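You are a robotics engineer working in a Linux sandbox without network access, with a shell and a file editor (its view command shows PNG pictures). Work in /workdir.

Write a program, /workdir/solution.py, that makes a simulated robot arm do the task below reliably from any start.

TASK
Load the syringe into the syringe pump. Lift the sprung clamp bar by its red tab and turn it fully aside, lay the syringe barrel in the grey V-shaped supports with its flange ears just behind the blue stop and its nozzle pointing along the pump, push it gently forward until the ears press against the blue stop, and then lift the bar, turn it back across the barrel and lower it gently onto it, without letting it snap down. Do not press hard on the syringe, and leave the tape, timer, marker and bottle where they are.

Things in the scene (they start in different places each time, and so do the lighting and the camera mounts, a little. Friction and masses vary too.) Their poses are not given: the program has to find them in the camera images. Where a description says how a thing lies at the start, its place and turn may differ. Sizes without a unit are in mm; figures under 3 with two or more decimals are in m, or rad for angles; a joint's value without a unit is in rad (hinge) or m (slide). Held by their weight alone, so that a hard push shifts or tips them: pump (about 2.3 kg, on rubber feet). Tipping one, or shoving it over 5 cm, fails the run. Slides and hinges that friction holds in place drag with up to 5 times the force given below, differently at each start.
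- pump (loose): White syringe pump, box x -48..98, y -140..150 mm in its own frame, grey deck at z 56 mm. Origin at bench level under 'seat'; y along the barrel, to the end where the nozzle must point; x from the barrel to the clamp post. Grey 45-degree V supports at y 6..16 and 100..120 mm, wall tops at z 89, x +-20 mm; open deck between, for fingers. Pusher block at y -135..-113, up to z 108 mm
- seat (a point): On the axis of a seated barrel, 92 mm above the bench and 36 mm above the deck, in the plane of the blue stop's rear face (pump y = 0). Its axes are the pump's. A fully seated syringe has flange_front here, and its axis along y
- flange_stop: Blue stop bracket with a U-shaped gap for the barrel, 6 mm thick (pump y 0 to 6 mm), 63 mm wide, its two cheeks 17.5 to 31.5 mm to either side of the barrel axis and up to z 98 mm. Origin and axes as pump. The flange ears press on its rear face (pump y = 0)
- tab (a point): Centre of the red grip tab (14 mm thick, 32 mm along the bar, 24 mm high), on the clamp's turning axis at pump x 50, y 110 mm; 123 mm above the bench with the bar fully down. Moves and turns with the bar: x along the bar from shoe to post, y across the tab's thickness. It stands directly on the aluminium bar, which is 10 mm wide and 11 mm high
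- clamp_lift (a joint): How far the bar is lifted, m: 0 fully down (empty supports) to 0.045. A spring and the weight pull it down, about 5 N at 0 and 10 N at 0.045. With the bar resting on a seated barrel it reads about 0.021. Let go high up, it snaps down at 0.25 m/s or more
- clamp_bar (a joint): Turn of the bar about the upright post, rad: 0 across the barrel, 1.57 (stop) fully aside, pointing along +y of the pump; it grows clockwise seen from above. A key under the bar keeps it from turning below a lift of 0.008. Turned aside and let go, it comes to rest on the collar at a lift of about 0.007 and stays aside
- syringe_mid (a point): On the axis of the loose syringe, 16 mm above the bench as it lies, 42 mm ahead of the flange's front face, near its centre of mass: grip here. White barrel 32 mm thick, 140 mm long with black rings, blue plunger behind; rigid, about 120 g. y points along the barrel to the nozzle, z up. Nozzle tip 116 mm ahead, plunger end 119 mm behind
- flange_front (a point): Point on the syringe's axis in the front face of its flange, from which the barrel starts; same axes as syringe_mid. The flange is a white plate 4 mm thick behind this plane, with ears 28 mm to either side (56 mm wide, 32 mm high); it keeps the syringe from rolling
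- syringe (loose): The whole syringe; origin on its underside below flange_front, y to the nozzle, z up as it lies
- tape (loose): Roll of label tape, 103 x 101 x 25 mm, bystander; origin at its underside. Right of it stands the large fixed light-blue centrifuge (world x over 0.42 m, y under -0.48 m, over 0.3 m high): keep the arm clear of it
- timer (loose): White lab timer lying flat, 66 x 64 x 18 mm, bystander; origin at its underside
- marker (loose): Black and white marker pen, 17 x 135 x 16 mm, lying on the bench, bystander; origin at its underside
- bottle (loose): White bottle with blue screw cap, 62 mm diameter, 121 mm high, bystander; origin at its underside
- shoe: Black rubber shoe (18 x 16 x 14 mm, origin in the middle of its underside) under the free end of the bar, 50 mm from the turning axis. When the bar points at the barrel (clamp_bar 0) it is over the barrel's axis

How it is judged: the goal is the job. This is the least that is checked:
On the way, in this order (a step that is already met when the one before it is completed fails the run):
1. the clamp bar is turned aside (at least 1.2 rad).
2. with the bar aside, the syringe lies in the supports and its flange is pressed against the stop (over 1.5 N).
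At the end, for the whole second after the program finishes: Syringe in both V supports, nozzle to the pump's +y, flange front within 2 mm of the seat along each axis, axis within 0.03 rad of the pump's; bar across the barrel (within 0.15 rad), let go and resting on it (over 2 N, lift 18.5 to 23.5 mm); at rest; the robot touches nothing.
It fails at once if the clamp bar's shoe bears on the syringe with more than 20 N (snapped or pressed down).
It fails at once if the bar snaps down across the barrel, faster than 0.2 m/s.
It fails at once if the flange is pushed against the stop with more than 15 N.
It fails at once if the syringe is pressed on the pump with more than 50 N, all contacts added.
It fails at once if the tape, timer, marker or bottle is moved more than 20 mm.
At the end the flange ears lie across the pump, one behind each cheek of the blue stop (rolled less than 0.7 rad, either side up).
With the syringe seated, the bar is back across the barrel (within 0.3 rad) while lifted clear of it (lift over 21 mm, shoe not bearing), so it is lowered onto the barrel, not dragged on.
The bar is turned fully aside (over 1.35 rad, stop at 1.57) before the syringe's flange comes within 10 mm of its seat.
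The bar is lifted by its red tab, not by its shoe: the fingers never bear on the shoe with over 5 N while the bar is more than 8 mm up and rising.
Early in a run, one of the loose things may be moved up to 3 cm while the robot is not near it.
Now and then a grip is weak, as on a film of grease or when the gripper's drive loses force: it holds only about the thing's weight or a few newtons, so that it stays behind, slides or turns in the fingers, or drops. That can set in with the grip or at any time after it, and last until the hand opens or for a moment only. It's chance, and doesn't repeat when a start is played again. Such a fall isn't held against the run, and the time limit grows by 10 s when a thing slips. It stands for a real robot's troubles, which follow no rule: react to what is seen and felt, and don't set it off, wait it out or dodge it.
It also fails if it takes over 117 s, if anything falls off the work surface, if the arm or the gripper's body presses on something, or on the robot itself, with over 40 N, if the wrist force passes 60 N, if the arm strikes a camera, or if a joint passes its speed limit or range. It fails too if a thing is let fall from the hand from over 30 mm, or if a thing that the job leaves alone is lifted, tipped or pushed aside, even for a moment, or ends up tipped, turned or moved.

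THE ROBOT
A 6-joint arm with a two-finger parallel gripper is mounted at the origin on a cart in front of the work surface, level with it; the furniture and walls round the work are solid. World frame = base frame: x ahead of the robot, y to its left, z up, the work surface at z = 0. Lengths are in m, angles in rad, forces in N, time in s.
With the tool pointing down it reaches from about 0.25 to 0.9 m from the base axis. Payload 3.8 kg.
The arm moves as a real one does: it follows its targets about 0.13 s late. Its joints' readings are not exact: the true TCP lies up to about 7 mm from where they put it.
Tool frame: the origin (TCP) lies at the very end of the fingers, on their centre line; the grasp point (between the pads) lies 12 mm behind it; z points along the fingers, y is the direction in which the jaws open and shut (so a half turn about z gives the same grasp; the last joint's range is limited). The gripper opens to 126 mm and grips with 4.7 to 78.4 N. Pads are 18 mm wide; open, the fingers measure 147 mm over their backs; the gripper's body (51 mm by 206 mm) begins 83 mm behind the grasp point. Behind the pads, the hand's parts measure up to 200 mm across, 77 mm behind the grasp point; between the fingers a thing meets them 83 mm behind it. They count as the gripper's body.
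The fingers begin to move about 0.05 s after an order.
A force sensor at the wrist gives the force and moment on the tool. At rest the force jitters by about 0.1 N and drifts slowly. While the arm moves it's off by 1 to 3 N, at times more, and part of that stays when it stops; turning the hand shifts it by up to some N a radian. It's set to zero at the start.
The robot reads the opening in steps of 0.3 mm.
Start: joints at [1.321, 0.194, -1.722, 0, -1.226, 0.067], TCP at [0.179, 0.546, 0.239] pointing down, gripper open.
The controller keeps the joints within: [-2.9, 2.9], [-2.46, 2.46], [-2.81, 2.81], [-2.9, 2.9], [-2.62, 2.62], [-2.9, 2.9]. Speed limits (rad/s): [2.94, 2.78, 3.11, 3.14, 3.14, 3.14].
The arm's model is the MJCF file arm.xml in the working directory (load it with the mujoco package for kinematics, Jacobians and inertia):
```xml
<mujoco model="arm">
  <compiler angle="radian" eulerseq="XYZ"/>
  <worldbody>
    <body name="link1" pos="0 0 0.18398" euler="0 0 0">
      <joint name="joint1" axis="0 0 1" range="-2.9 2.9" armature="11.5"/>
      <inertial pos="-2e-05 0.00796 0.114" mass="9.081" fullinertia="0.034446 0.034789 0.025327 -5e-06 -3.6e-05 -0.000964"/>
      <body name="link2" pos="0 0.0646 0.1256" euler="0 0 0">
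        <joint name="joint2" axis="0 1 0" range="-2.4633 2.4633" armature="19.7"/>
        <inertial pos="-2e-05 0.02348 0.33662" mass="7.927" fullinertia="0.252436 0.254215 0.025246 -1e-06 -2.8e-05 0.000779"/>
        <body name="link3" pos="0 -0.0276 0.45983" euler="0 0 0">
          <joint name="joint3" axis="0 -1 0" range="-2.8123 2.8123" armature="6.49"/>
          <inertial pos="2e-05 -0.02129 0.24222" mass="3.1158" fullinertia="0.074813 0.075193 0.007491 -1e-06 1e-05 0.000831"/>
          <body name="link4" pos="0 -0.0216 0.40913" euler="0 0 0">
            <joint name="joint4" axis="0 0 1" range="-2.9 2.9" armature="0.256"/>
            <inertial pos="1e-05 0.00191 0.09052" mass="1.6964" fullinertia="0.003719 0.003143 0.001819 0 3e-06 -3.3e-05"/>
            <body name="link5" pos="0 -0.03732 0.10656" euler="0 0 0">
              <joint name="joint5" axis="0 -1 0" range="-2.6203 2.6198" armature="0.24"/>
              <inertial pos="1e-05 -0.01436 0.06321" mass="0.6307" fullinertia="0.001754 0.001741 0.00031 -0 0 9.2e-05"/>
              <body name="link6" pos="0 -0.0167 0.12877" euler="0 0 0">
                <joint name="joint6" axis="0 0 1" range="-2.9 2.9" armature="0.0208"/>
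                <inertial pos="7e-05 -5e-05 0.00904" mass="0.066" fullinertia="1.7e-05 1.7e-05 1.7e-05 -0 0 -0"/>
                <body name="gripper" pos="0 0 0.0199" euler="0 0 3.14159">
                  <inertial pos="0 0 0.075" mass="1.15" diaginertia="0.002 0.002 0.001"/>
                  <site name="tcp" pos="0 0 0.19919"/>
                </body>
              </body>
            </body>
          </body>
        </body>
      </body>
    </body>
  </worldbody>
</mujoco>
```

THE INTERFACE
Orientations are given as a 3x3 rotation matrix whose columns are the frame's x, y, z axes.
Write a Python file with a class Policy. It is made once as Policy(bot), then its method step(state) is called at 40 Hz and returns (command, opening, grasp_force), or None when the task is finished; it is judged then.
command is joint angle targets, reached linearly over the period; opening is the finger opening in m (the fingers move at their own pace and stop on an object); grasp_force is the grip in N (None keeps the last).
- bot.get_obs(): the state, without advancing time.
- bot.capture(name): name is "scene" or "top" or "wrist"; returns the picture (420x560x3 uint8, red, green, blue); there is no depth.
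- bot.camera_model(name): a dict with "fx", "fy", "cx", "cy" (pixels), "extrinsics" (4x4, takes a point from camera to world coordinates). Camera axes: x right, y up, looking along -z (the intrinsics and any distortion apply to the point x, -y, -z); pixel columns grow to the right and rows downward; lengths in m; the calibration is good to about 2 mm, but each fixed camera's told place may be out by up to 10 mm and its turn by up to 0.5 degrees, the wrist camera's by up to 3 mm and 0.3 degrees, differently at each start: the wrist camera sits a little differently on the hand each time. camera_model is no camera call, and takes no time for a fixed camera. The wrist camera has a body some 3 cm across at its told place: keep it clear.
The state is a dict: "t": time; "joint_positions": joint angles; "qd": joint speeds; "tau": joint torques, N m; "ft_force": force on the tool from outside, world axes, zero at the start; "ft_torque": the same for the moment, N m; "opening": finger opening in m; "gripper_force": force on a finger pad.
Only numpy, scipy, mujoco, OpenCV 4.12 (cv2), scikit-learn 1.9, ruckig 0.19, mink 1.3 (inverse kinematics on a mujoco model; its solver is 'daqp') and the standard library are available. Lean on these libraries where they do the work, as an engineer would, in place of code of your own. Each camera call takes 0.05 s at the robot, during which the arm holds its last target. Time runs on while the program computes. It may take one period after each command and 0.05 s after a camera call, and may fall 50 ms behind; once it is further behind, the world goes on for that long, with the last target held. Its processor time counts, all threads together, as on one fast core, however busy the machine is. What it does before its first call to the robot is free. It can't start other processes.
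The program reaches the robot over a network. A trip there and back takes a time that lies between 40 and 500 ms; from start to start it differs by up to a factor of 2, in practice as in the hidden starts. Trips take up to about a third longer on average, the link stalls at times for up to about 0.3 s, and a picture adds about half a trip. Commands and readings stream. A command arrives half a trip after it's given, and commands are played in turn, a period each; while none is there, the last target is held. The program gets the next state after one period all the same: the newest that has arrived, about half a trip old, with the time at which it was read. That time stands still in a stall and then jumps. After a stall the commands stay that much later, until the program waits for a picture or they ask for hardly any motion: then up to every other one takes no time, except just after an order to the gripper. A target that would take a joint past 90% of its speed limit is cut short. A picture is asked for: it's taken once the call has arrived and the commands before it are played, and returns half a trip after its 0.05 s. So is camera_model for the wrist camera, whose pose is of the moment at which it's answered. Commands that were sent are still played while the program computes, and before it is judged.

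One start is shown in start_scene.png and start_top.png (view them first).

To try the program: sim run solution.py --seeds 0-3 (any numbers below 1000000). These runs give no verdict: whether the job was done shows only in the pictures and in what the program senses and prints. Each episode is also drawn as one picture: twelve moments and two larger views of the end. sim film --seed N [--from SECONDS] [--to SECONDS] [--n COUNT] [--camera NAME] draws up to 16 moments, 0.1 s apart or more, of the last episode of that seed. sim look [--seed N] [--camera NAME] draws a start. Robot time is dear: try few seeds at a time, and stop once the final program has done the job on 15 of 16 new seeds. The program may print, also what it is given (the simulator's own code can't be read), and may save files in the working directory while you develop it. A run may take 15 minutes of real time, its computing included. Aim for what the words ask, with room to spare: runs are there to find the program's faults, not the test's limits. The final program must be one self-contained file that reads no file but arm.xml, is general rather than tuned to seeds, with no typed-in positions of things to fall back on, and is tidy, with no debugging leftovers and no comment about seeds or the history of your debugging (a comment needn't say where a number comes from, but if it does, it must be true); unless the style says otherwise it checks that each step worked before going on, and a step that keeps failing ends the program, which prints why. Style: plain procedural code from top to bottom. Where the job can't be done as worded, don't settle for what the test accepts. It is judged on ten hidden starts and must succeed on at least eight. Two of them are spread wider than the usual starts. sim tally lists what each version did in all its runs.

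View /workdir/start_scene.png

View /workdir/start_top.png

```bash
cd /workdir; ls -la; cat arm.xml; sim --help; sim run --help; sim film --help; sim look --help; nproc; python -V
```

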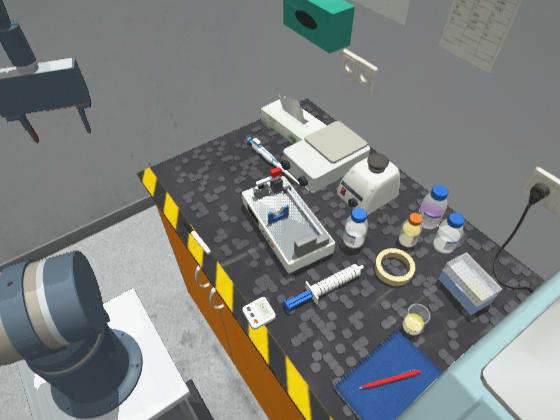

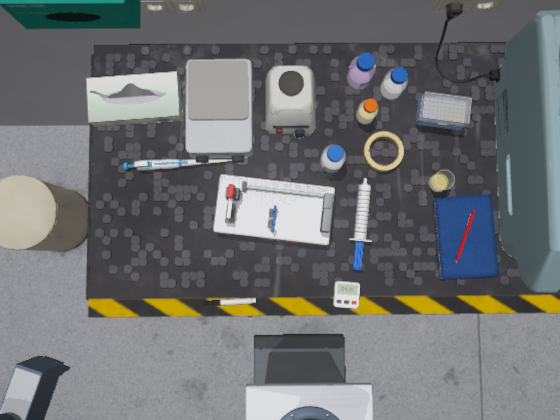

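```text
total 664
drwxr-xr-x  3 agent agent   4096 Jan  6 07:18 .
drwxr-xr-x 23 root  root    4096 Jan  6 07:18 ..
-rw-r--r--  1 agent agent   2088 Jan  1  1970 arm.xml
drwxr-xr-x  2 agent agent   4096 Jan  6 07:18 pics
-rw-r--r--  1 agent agent 348295 Jan  1  1970 start_scene.png
-rw-r--r--  1 agent agent 307744 Jan  1  1970 start_top.png
<mujoco model="arm">
  <compiler angle="radian" eulerseq="XYZ"/>
  <worldbody>
    <body name="link1" pos="0 0 0.18398" euler="0 0 0">
      <joint name="joint1" axis="0 0 1" range="-2.9 2.9" armature="11.5"/>
      <inertial pos="-2e-05 0.00796 0.114" mass="9.081" fullinertia="0.034446 0.034789 0.025327 -5e-06 -3.6e-05 -0.000964"/>
      <body name="link2" pos="0 0.0646 0.1256" euler="0 0 0">
        <joint name="joint2" axis="0 1 0" range="-2.4633 2.4633" armature="19.7"/>
        <inertial pos="-2e-05 0.02348 0.33662" mass="7.927" fullinertia="0.252436 0.254215 0.025246 -1e-06 -2.8e-05 0.000779"/>
        <body name="link3" pos="0 -0.0276 0.45983" euler="0 0 0">
          <joint name="joint3" axis="0 -1 0" range="-2.8123 2.8123" armature="6.49"/>
          <inertial pos="2e-05 -0.02129 0.24222" mass="3.1158" fullinertia="0.074813 0.075193 0.007491 -1e-06 1e-05 0.000831"/>
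          <body name="link4" pos="0 -0.0216 0.40913" euler="0 0 0">
            <joint name="joint4" axis="0 0 1" range="-2.9 2.9" armature="0.256"/>
            <inertial pos="1e-05 0.00191 0.09052" mass="1.6964" fullinertia="0.003719 0.003143 0.001819 0 3e-06 -3.3e-05"/>
            <body name="link5" pos="0 -0.03732 0.10656" euler="0 0 0">
              <joint name="joint5" axis="0 -1 0" range="-2.6203 2.6198" armature="0.24"/>
              <inertial pos="1e-05 -0.01436 0.06321" mass="0.6307" fullinertia="0.001754 0.001741 0.00031 -0 0 9.2e-05"/>
              <body name="link6" pos="0 -0.0167 0.12877" euler="0 0 0">
                <joint name="joint6" axis="0 0 1" range="-2.9 2.9" armature="0.0208"/>
                <inertial pos="7e-05 -5e-05 0.00904" mass="0.066" fullinertia="1.7e-05 1.7e-05 1.7e-05 -0 0 -0"/>
                <body name="gripper" pos="0 0 0.0199" euler="0 0 3.14159">
                  <inertial pos="0 0 0.075" mass="1.15" diaginertia="0.002 0.002 0.001"/>
                  <site name="tcp" pos="0 0 0.19919"/>
                </body>
              </body>
            </body>
          </body>
        </body>
      </body>
    </body>
  </worldbody>
</mujoco>usage: sim [-h] {run,look,film,tally} ...

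positional arguments:
  {run,look,film,tally}

options:
  -h, --help            show this help message and exit
usage: sim run [-h] [--seeds SEEDS] [--film] program

positional arguments:
  program

options:
  -h, --help     show this help message and exit
  --seeds SEEDS
  --film
usage: sim film [-h] [--seed SEED] [--from START] [--to STOP] [--n N]
                [--camera CAMERA]

options:
  -h, --help       show this help message and exit
  --seed SEED
  --from START
  --to STOP
  --n N
  --camera CAMERA
usage: sim look [-h] [--seed SEED] [--camera CAMERA]

options:
  -h, --help       show this help message and exit
  --seed SEED
  --camera CAMERA
4
Python 3.13.15
```

```bash
cd /workdir; ls pics; for s in 0 1 2 3 4 5 6 7; do sim look --seed $s --camera top; done; sim look --seed 0 --camera wrist; sim look --seed 0; ls -la pics; sim tally
```

```text
picture: /workdir/pics/look_1.png
picture: /workdir/pics/look_2.png
picture: /workdir/pics/look_3.png
picture: /workdir/pics/look_4.png
picture: /workdir/pics/look_5.png
picture: /workdir/pics/look_6.png
picture: /workdir/pics/look_7.png
picture: /workdir/pics/look_8.png
picture: /workdir/pics/look_9.png
picture: /workdir/pics/look_10.png
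total 3208
drwxr-xr-x 2 agent agent   4096 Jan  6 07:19 .
drwxr-xr-x 3 agent agent   4096 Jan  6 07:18 ..
-rw-r--r-- 1 agent agent 312627 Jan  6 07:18 look_1.png
-rw-r--r-- 1 agent agent 329869 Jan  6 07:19 look_10.png
-rw-r--r-- 1 agent agent 315545 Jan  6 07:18 look_2.png
-rw-r--r-- 1 agent agent 317045 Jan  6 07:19 look_3.png
-rw-r--r-- 1 agent agent 316338 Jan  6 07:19 look_4.png
-rw-r--r-- 1 agent agent 315286 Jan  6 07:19 look_5.png
-rw-r--r-- 1 agent agent 317719 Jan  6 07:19 look_6.png
-rw-r--r-- 1 agent agent 310333 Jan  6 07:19 look_7.png
-rw-r--r-- 1 agent agent 315270 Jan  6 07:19 look_8.png
-rw-r--r-- 1 agent agent 405679 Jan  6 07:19 look_9.png
no runs yet
```

```bash
cd /workdir; python -c "
import cv2,numpy as np
im=[cv2.imread(f'pics/look_{i}.png') for i in range(1,11)]
print([i.shape for i in im])
cv2.imwrite('m.png',np.vstack([np.hstack(im[0:3]),np.hstack(im[3:6]),np.hstack(im[6:9])]))
"
```

View /workdir/m.png

```text
[(420, 560, 3), (420, 560, 3), (420, 560, 3), (420, 560, 3), (420, 560, 3), (420, 560, 3), (420, 560, 3), (420, 560, 3), (420, 560, 3), (420, 560, 3)]
```

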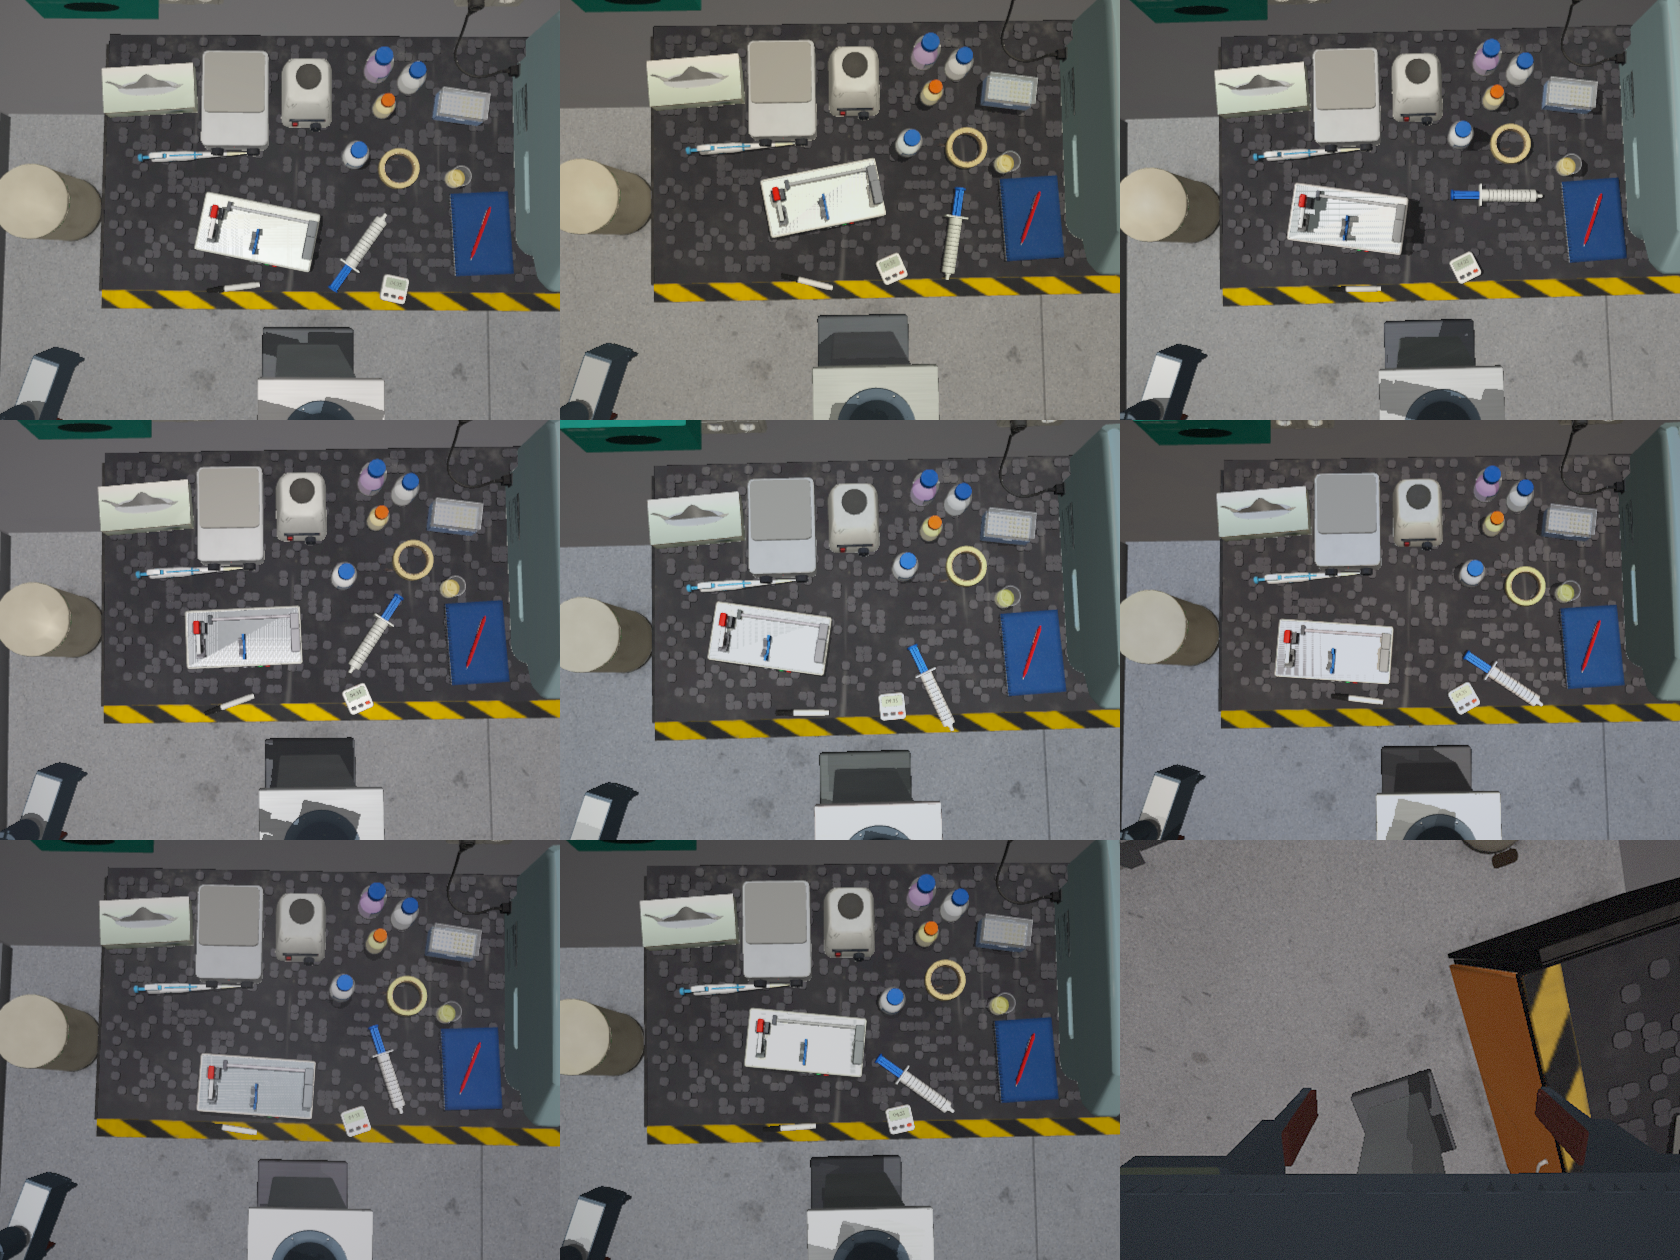

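```bash
cd /workdir; mkdir -p dev data; cat > dev/probe0.py <<'E'
import numpy as np, pickle, time, cv2
class Policy:
    def __init__(s,bot):
        s.bot=bot; s.n=0
        np.set_printoptions(precision=4,suppress=True)
        print(bot.get_obs())
        d={}
        for c in ['top','scene','wrist']:
            im=bot.capture(c); print(c,bot.get_obs()['t']); m=bot.camera_model(c); print(m,bot.get_obs()['t']); d[c]=(im,m)
        d['s']=bot.get_obs()
        pickle.dump(d,open('data/p0.pkl','wb'))
        s.q=np.array(bot.get_obs()['joint_positions'])
    def step(s,st):
        s.n+=1
        print(round(st['t'],3),st['opening'],st['gripper_force'],st['ft_force'],st['joint_positions'][5])
        if s.n>50: return None
        q=s.q.copy(); q[5]+=0.005*s.n
        return q,0.02,20
E
sim run dev/probe0.py --seeds 0
```

```text
seed 0: ran (3.7 s)
  peaks (forces smoothed over 0.04 s; joint_speed as a share of its limit): {'wrist_N': 0.1, 'joint_speed': 0.06}
  printed:
    {'t': 0.0, 'joint_positions': array([ 1.3212,  0.1942, -1.7233,  0.0001, -1.2257,  0.0672]), 'qd': array([ 0.0016, -0.0009,  0.0072, -0.0013, -0.0024,  0.    ]), 'tau': array([  0.0105, -51.5967,  34.2529,  -0.8893,  -0.0306,   0.0052]), 'ft_force': array([0., 0., 0.]), 'ft_torque': array([-0.0001, -0.0008,  0.0005]), 'gripper_force': 0.0, 'opening': 0.126}
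    top 0.2167
    {'fx': 567.7945711295692, 'fy': 567.7945711295692, 'cx': 285.28002710057757, 'cy': 210.2015063233216, 'extrinsics': array([[-0.0002,  0.9976, -0.0693,  0.4797],
           [-1.    , -0.0001,  0.0012,  0.0943],
           [ 0.0012,  0.0693,  0.9976,  1.4583],
           [ 0.    ,  0.    ,  0.    ,  1.    ]])} 0.2167
    scene 0.5167
    {'fx': 406.7559975997429, 'fy': 406.7559975997429, 'cx': 277.5700983715196, 'cy': 210.9756137465945, 'extrinsics': array([[ 0.8117,  0.4543, -0.3671,  0.1508],
           [-0.5835,  0.6031, -0.5439, -0.5204],
           [-0.0257,  0.6557,  0.7546,  0.9085],
           [ 0.    ,  0.    ,  0.    ,  1.    ]])} 0.5167
    wrist 0.8083
    {'fx': 332.1709683201371, 'fy': 332.1709683201371, 'cx': 281.0985073892899, 'cy': 209.11877294918563, 'extrinsics': array([[ 0.95  ,  0.3016,  0.0802,  0.1906],
           [-0.3121,  0.9167,  0.2494,  0.6243],
           [ 0.0017, -0.262 ,  0.9651,  0.4166],
           [ 0.    ,  0.    ,  0.    ,  1.    ]])} 0.975
    0.975 0.126 0.0 [ 0.0727 -0.0748 -0.1844] 0.06721679226677982
    1.0 0.126 0.0 [ 0.0222 -0.1369 -0.2017] 0.06721366874428818
    1.025 0.126 0.0 [ 0.2316 -0.0631 -0.2727] 0.0671971061436065
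    1.05 0.126 0.0 [-0.0838 -0.2547 -0.2001] 0.067191684111394
    1.075 0.126 0.0 [-0.1291 -0.1686 -0.1438] 0.06720984156032249
    1.1 0.126 0.0 [-0.0224 -0.1159 -0.1548] 0.06719471959078266
    1.125 0.126 0.0 [-0.0805 -0.1649 -0.1334] 0.06719280280233239
    1.15 0.126 0.0 [ 0.0336 -0.1233 -0.1994] 0.06719225893068956
    1.175 0.126 0.0 [ 0.0208 -0.304  -0.1913] 0.06720185246026389
    1.2 0.126 0.0 [ 0.0628 -0.0418 -0.2234] 0.06721279778811856
    1.225 0.123648 0.0 [ 0.0676 -0.2077 -0.0015] 0.06727615376836014
    1.25 0.11995199999999999 0.0 [-0.1114 -0.155  -0.1323] 0.06956469120656118
    1.275 0.11558399999999999 0.0 [-0.0896 -0.2319  0.0795] 0.07259257332800602
    1.3 0.11054399999999999 0.0 [-0.3368 -0.252   0.0451] 0.07619212096069763
    1.325 0.105504 0.0 [-0.3457 -0.0609 -0.0625] 0.08019037938472731
    1.35 0.100128 0.0 [-0.1882 -0.0592 -0.2118] 0.08432548563937785
    1.375 0.094416 0.0 [-0.0936  0.2115 -0.3557] 0.08859992508628878
    1.4 0.08904 0.0 [-0.0308  0.5355 -0.4094] 0.09301979189975211
    1.425 0.083328 0.0 [-0.0072  0.2402 -0.6341] 0.09760073556152402
    1.45 0.07761599999999999 0.0 [-0.029  -0.1049 -0.2168] 0.10234137578722276
    1.475 0.07224 0.0 [-0.0274  0.1681 -0.227 ] 0.10710358979392388
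    1.5 0.06652799999999999 0.0 [ 0.0457  0.4213 -0.2671] 0.11203610220335712
    1.525 0.060815999999999995 0.0 [-0.2175  0.265  -0.0519] 0.11695109059733727
    1.55 0.055439999999999996 0.0 [-0.0758  0.2271 -0.1144] 0.12193916400479983
    1.575 0.049727999999999994 0.0 [-0.2099  0.2815 -0.1868] 0.12691381776738095
    1.6 0.044016 0.0 [-0.0465  0.5939 -0.2708] 0.13190150391804184
    1.625 0.038304 0.0 [0.1283 0.3741 0.0899] 0.13692755917314964
    1.65 0.032928 0.0 [ 0.3649  0.5231 -0.0606] 0.14193420418783706
    1.675 0.027552 0.0 [ 0.0101  0.1908 -0.3621] 0.14696490830178302
    1.7 0.024527999999999998 0.0 [ 0.0349  0.1719 -0.389 ] 0.15199124828596464
    1.725 0.022848 0.0 [ 0.1195  0.4858 -0.5293] 0.1570012955941369
    1.75 0.021504 0.0 [ 0.3507  0.4894 -0.6931] 0.1620424896791833
    1.775 0.020832 0.0 [ 0.0761  0.667  -0.5646] 0.1670720426981744
    1.8 0.020496 0.0 [ 0.0598  0.2858 -0.5317] 0.17206442473198924
    1.825 0.020159999999999997 0.0 [ 0.3035  0.145  -0.2373] 0.17708394640026348
    1.85 0.020159999999999997 0.0 [ 0.4615  0.2096 -0.5412] 0.18210276713470241
    1.875 0.020159999999999997 0.0 [ 0.1662  0.1872 -0.3592] 0.18711293794310688
    1.9 0.020159999999999997 0.0 [ 0.4009  0.1927 -0.4081] 0.19214227051654065
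    1.925 0.020159999999999997 0.0 [ 0.731   0.296  -0.5175] 0.19713786863690888
    1.95 0.020159999999999997 0.0 [ 0.7061  0.3012 -0.484 ] 0.20213803893803292
    1.975 0.020159999999999997 0.0 [ 0.2937  0.0372 -0.4126] 0.2071886786350712
    2.0 0.020159999999999997 0.0 [ 0.2761  0.1685 -0.3661] 0.21219314961095928
    2.025 0.020159999999999997 0.0 [ 0.2809  0.5123 -0.6281] 0.21719047760390733
    2.05 0.020159999999999997 0.0 [ 0.5394  0.2752 -0.5869] 0.2221792657983309
    2.075 0.020159999999999997 0.0 [ 0.1295  0.164  -0.6814] 0.22719325167556548
    2.1 0.020159999999999997 0.0 [-0.0429  0.1947 -0.3476] 0.23219759792859504
    2.125 0.020159999999999997 0.0 [-0.2802  0.2505 -0.6671] 0.2371993290042806
    2.15 0.020159999999999997 0.0 [-0.1161  0.5048 -0.9319] 0.24223007613336625
    2.175 0.020159999999999997 0.0 [-0.2168  0.2889 -0.6957] 0.24722441158793027
    2.2 0.020159999999999997 0.0 [-0.2879  0.194  -0.4926] 0.25223320254485887
    2.225 0.020159999999999997 0.0 [-0.3545  0.2477 -0.3461] 0.25720441163676083
seed 0 drawn, picture: /workdir/pics/film_1_0.png
1 run
```

```bash
cd /workdir; for s in $(seq 8 39); do sim look --seed $s --camera top; done >/dev/null; ls pics | wc -l; python -c "
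import cv2,numpy as np,pickle,mujoco
im=[cv2.imread(f'pics/look_{i}.png')[110:330,150:510] for i in range(11,43)]
im=[cv2.putText(i.copy(),str(k+8),(5,20),0,.7,(0,255,0),2) for k,i in enumerate(im)]
im+= [im[0]*0]*3
cv2.imwrite('m.png',np.vstack([np.hstack(im[5*k:5*k+5]) for k in range(7)]))
d=pickle.load(open('data/p0.pkl','rb'))
m=mujoco.MjModel.from_xml_path('arm.xml');D=mujoco.MjData(m);D.qpos[:]=d['s']['joint_positions'];mujoco.mj_forward(m,D)
T=np.eye(4);T[:3,:3]=D.site_xmat[0].reshape(3,3);T[:3,3]=D.site_xpos[0]
np.set_printoptions(precision=4,suppress=True)
print(T);print(np.linalg.inv(T)@d['wrist'][1]['extrinsics'])
"
```

View /workdir/m.png

```text
43
[[ 0.3116  0.9502 -0.0002  0.1791]
 [ 0.9502 -0.3116 -0.0006  0.5464]
 [-0.0006 -0.     -1.      0.2381]
 [ 0.      0.      0.      1.    ]]
[[-0.0006  0.9652  0.2614  0.0775]
 [ 1.      0.001  -0.0016 -0.0133]
 [-0.0018  0.2614 -0.9652 -0.1785]
 [ 0.      0.      0.      1.    ]]
```

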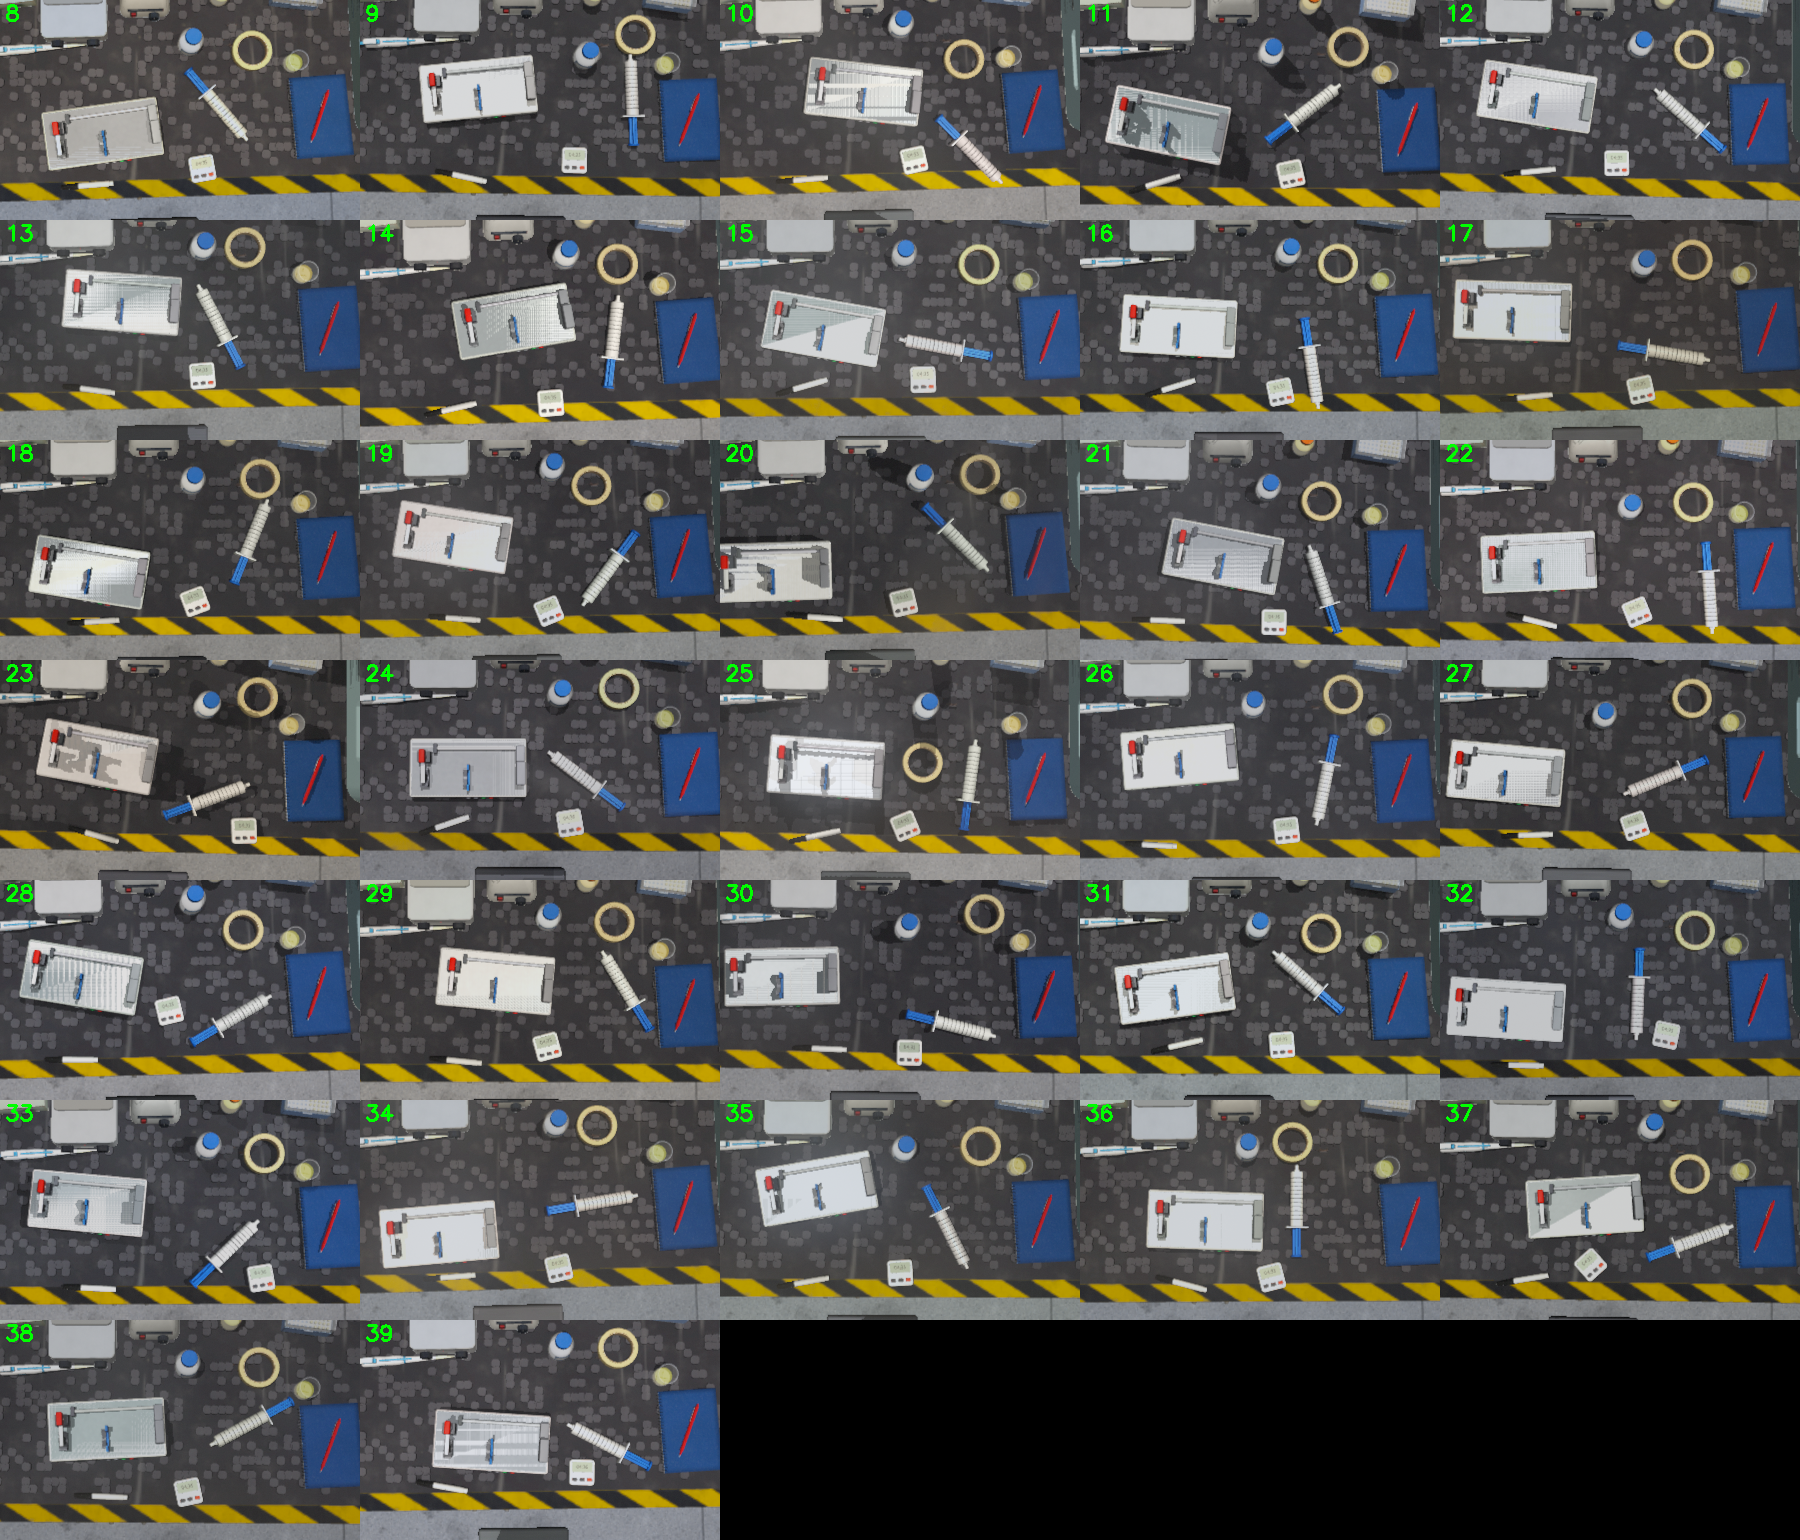

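```bash
cd /workdir; cat > dev/base.py <<'E'
import numpy as np, mujoco, mink, cv2, pickle, time
from types import SimpleNamespace
from ruckig import Ruckig, InputParameter, Trajectory, Synchronization
from scipy.spatial.transform import Rotation
DT=0.025
model=mujoco.MjModel.from_xml_path('arm.xml')
conf=mink.Configuration(model)
task=mink.FrameTask('tcp','site',position_cost=1.0,orientation_cost=0.5)
def fk(q):
    conf.update(np.asarray(q)); return conf.get_transform_frame_to_world('tcp','site').as_matrix()
def tool(p):
    T=np.eye(4); T[:3,:3]=Rotation.from_euler('ZX',[p[3],np.pi+p[4]]).as_matrix(); T[:3,3]=p[:3]; return T
def ik(p,q):
    conf.update(q); task.set_target(mink.SE3.from_matrix(tool(p)))
    for _ in range(2): conf.integrate_inplace(mink.solve_ik(conf,[task],1.0,'daqp',damping=1e-9),1.0)
    return conf.q.copy()
def tick(r):
    r.state=yield r.q,r.opening,r.force
    r.log.append((r.tag,r.pose.copy(),r.q.copy(),r.opening,r.force,r.state))
def wait(r,s):
    for _ in range(round(s/DT)): yield from tick(r)
def move(r,goal,v=0.4,w=1.5,a=1.0):
    i=InputParameter(5); i.current_position=list(r.pose); i.target_position=list(goal)
    i.max_velocity=[v]*3+[w]*2; i.max_acceleration=[a]*3+[4.]*2; i.max_jerk=[8*a]*3+[30.]*2; i.synchronization=Synchronization.Phase
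    tr=Trajectory(5); Ruckig(5).calculate(i,tr)
    for t in np.arange(DT,tr.duration+DT,DT):
        r.pose=np.array(tr.at_time(min(t,tr.duration))[0]); r.q=ik(r.pose,r.q); yield from tick(r)
def start(bot):
    s=bot.get_obs(); q=np.array(s['joint_positions']); T=fk(q)
    return SimpleNamespace(bot=bot,state=s,q=q,pose=np.r_[T[:3,3],np.arctan2(T[1,0],T[0,0]),0],opening=.126,force=20.,log=[],tag='',pics=[])
def snap(r,name,tag=''):
    im=r.bot.capture(name); s=r.bot.get_obs(); m=r.bot.camera_model(name)
    r.pics.append(dict(name=name,tag=tag,im=im,m=m,s=s,pose=r.pose.copy(),q=r.q.copy()))
    return im,m
def back(m,uv,z):
    E=m['extrinsics']; d=E[:3,:3]@np.array([(uv[0]-m['cx'])/m['fx'],-(uv[1]-m['cy'])/m['fy'],-1]); return E[:3,3]+d*(z-E[2,3])/d[2]
class Policy:
    def __init__(s,bot): s.g=run(bot); s.first=True
    def step(s,st):
        try:
            if s.first: s.first=False; return next(s.g)
            return s.g.send(st)
        except StopIteration: return None
E
cat dev/base.py > dev/probe1.py; cat >> dev/probe1.py <<'E'
def run(bot):
    r=start(bot)
    im,m=snap(r,'top'); snap(r,'scene'); snap(r,'wrist')
    f=im.astype(float); red=((f[...,0]>120)&(f[...,0]>2.5*f[...,1])).astype(np.uint8)
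    n,l,st,c=cv2.connectedComponentsWithStats(red)
    P=[(st[i,4],back(m,c[i],.135)) for i in range(1,n)]; P=[p for p in P if p[1][1]>0]; tab=max(P,key=lambda p:p[0])[1]
    blue=((f[...,2]>130)&(f[...,2]>2.2*f[...,0])).astype(np.uint8)
    n,l,st,c=cv2.connectedComponentsWithStats(blue)
    P=[(st[i,4],back(m,c[i],.02)) for i in range(1,n) if np.hypot(*st[i,2:4])>29 and st[i,4]<500]; P=[p for p in P if -.38<p[1][1]<0 and p[1][0]<.7]; pl=max(P,key=lambda p:p[0])[1]
    print(tab,pl)
    x,y=tab[:2]
    for tag,g in [('a',[x-.05,y-.08,.25,0,0]),('b',[x-.05,y-.05,.18,0,0]),('c',[x,y,.16,0,0]),('d',[x-.03,y-.03,.18,-1.57,0]),('e',[x-.05,y-.068,.16,-1.57,0]),('f',[x-.05,y-.068,.16,1.57,0]),('up',[x-.05,y-.068,.22,0,0]),('s1',[pl[0],pl[1],.22,0,0]),('s2',[pl[0],pl[1],.14,-1.57,0])]:
        r.tag=tag
        yield from move(r,g); yield from wait(r,.5); snap(r,'wrist',tag)
    for o in (.06,.03,0.):
        r.opening=o; yield from wait(r,.8); snap(r,'wrist','o')
    pickle.dump((r.pics,r.log),open(f'data/p1_{int(abs(tab[0])*1e4)}.pkl','wb'))
E
sim run dev/probe1.py --seeds 0; ls data
```

```text
seed 0: ran (26.67 s)
  peaks (forces smoothed over 0.04 s; joint_speed as a share of its limit): {'wrist_N': 1.87, 'joint_speed': 0.48}
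  printed:
    [0.5701131  0.25969639 0.135     ] [ 0.40831495 -0.04508542  0.02      ]
seed 0 drawn, picture: /workdir/pics/film_2_0.png
1 run
p0.pkl
p1_5701.pkl
```

```bash
cd /workdir; cat > dev/v1.py <<'E'
import sys; sys.path.insert(0,'dev')
from base import *
np.set_printoptions(precision=4,suppress=True,linewidth=160)
pics,log=pickle.load(open(sys.argv[1],'rb'))
W=[p for p in pics if p['name']=='wrist']
for p in W:
    T=fk(p['s']['joint_positions']); X=np.linalg.inv(T)@p['m']['extrinsics']
    print(p['tag'],X[:3,3],Rotation.from_matrix(X[:3,:3]).as_rotvec(),'err',1000*(T[:3,3]-p['pose'][:3]),1000*(p['s']['joint_positions']-p['q']),p['s']['ft_force'])
im=[p['im'][...,::-1] for p in W[1:]]
cv2.imwrite('m.png',np.vstack([np.hstack(im[3*k:3*k+3]) for k in range(4)]))
E
python dev/v1.py data/p1_5701.pkl
```

View /workdir/m.png

```text
 [ 0.0775 -0.0133 -0.1785] [2.0786 2.0804 0.2749] err [0.1219 0.5395 0.5008] [0.0226 0.0144 1.0511 0.0067 0.0105 0.0345] [ 0.0561 -0.2571 -0.0675]
a [ 0.0776 -0.0134 -0.1785] [2.0785 2.0802 0.275 ] err [-0.111   0.2134  0.0316] [ 0.3946 -0.3502 -0.3219  0.0707  0.3236 -0.0073] [ 0.8087 -0.7291 -0.5593]
b [ 0.0775 -0.0134 -0.1785] [2.0788 2.0802 0.2748] err [-0.2128 -0.1746 -0.9435] [-0.1614  1.6811  0.0018  0.0842 -0.1203  0.0208] [ 0.5133 -0.7954 -0.3109]
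c [ 0.0776 -0.0134 -0.1786] [2.0787 2.0804 0.2748] err [0.5428 0.6103 0.9054] [ 0.413  -1.7159 -0.3584  0.0811  2.0224  0.0092] [ 0.7179 -0.6953 -0.3016]
d [ 0.0776 -0.0133 -0.1785] [2.0785 2.0804 0.2747] err [0.1549 0.0999 0.0383] [0.012  0.2031 0.3429 0.0392 0.0392 0.0486] [-0.1735 -1.564  -0.1599]
e [ 0.0775 -0.0134 -0.1785] [2.0787 2.0804 0.275 ] err [-0.3706 -0.835   0.1173] [-1.1451 -1.2755 -1.2951  0.076  -0.1448  0.047 ] [-0.1992 -1.5396 -0.0369]
f [ 0.0781 -0.0136 -0.1778] [2.0801 2.0792 0.2765] err [ 0.3873 -0.3462  0.6351] [-0.906  -1.0135  0.1744  0.0872 -0.0199 -0.0543] [-0.2376 -0.0695 -0.003 ]
up [ 0.0775 -0.0133 -0.1786] [2.0785 2.0804 0.2749] err [0.2737 0.3574 0.0721] [ 0.3493  0.196   0.3845  0.0631  0.5543 -0.099 ] [ 0.5228 -0.4239 -0.1399]
s1 [ 0.0772 -0.0127 -0.1784] [2.0765 2.081  0.2764] err [0.5415 0.666  1.0058] [ 1.5647 -2.2589  0.181   0.1049  0.4989  0.0573] [ 0.5748 -0.6293  0.0284]
s2 [ 0.0775 -0.0134 -0.1785] [2.0787 2.0805 0.2752] err [-0.3307 -0.0336 -0.1777] [-0.1419  0.2446 -0.1731  0.0657 -0.4956 -0.0944] [-0.48   -1.4652 -0.114 ]
o [ 0.0775 -0.0134 -0.1785] [2.0786 2.0803 0.2749] err [-0.1586 -0.0404 -0.1744] [-0.1568  0.2328 -0.1755  0.0727  0.0006 -0.018 ] [-0.3837 -1.1909  0.0767]
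o [ 0.0775 -0.0133 -0.1785] [2.0786 2.0804 0.2749] err [-0.1583 -0.0482 -0.1711] [-0.1538  0.2452 -0.1596  0.0418 -0.0241 -0.0322] [-0.2957 -1.2782  0.0275]
o [ 0.0775 -0.0133 -0.1785] [2.0786 2.0803 0.2748] err [-0.1402 -0.0333 -0.1627] [-0.1422  0.2262 -0.1542  0.0775  0.0101  0.0009] [-0.2927 -1.3848  0.0834]
```

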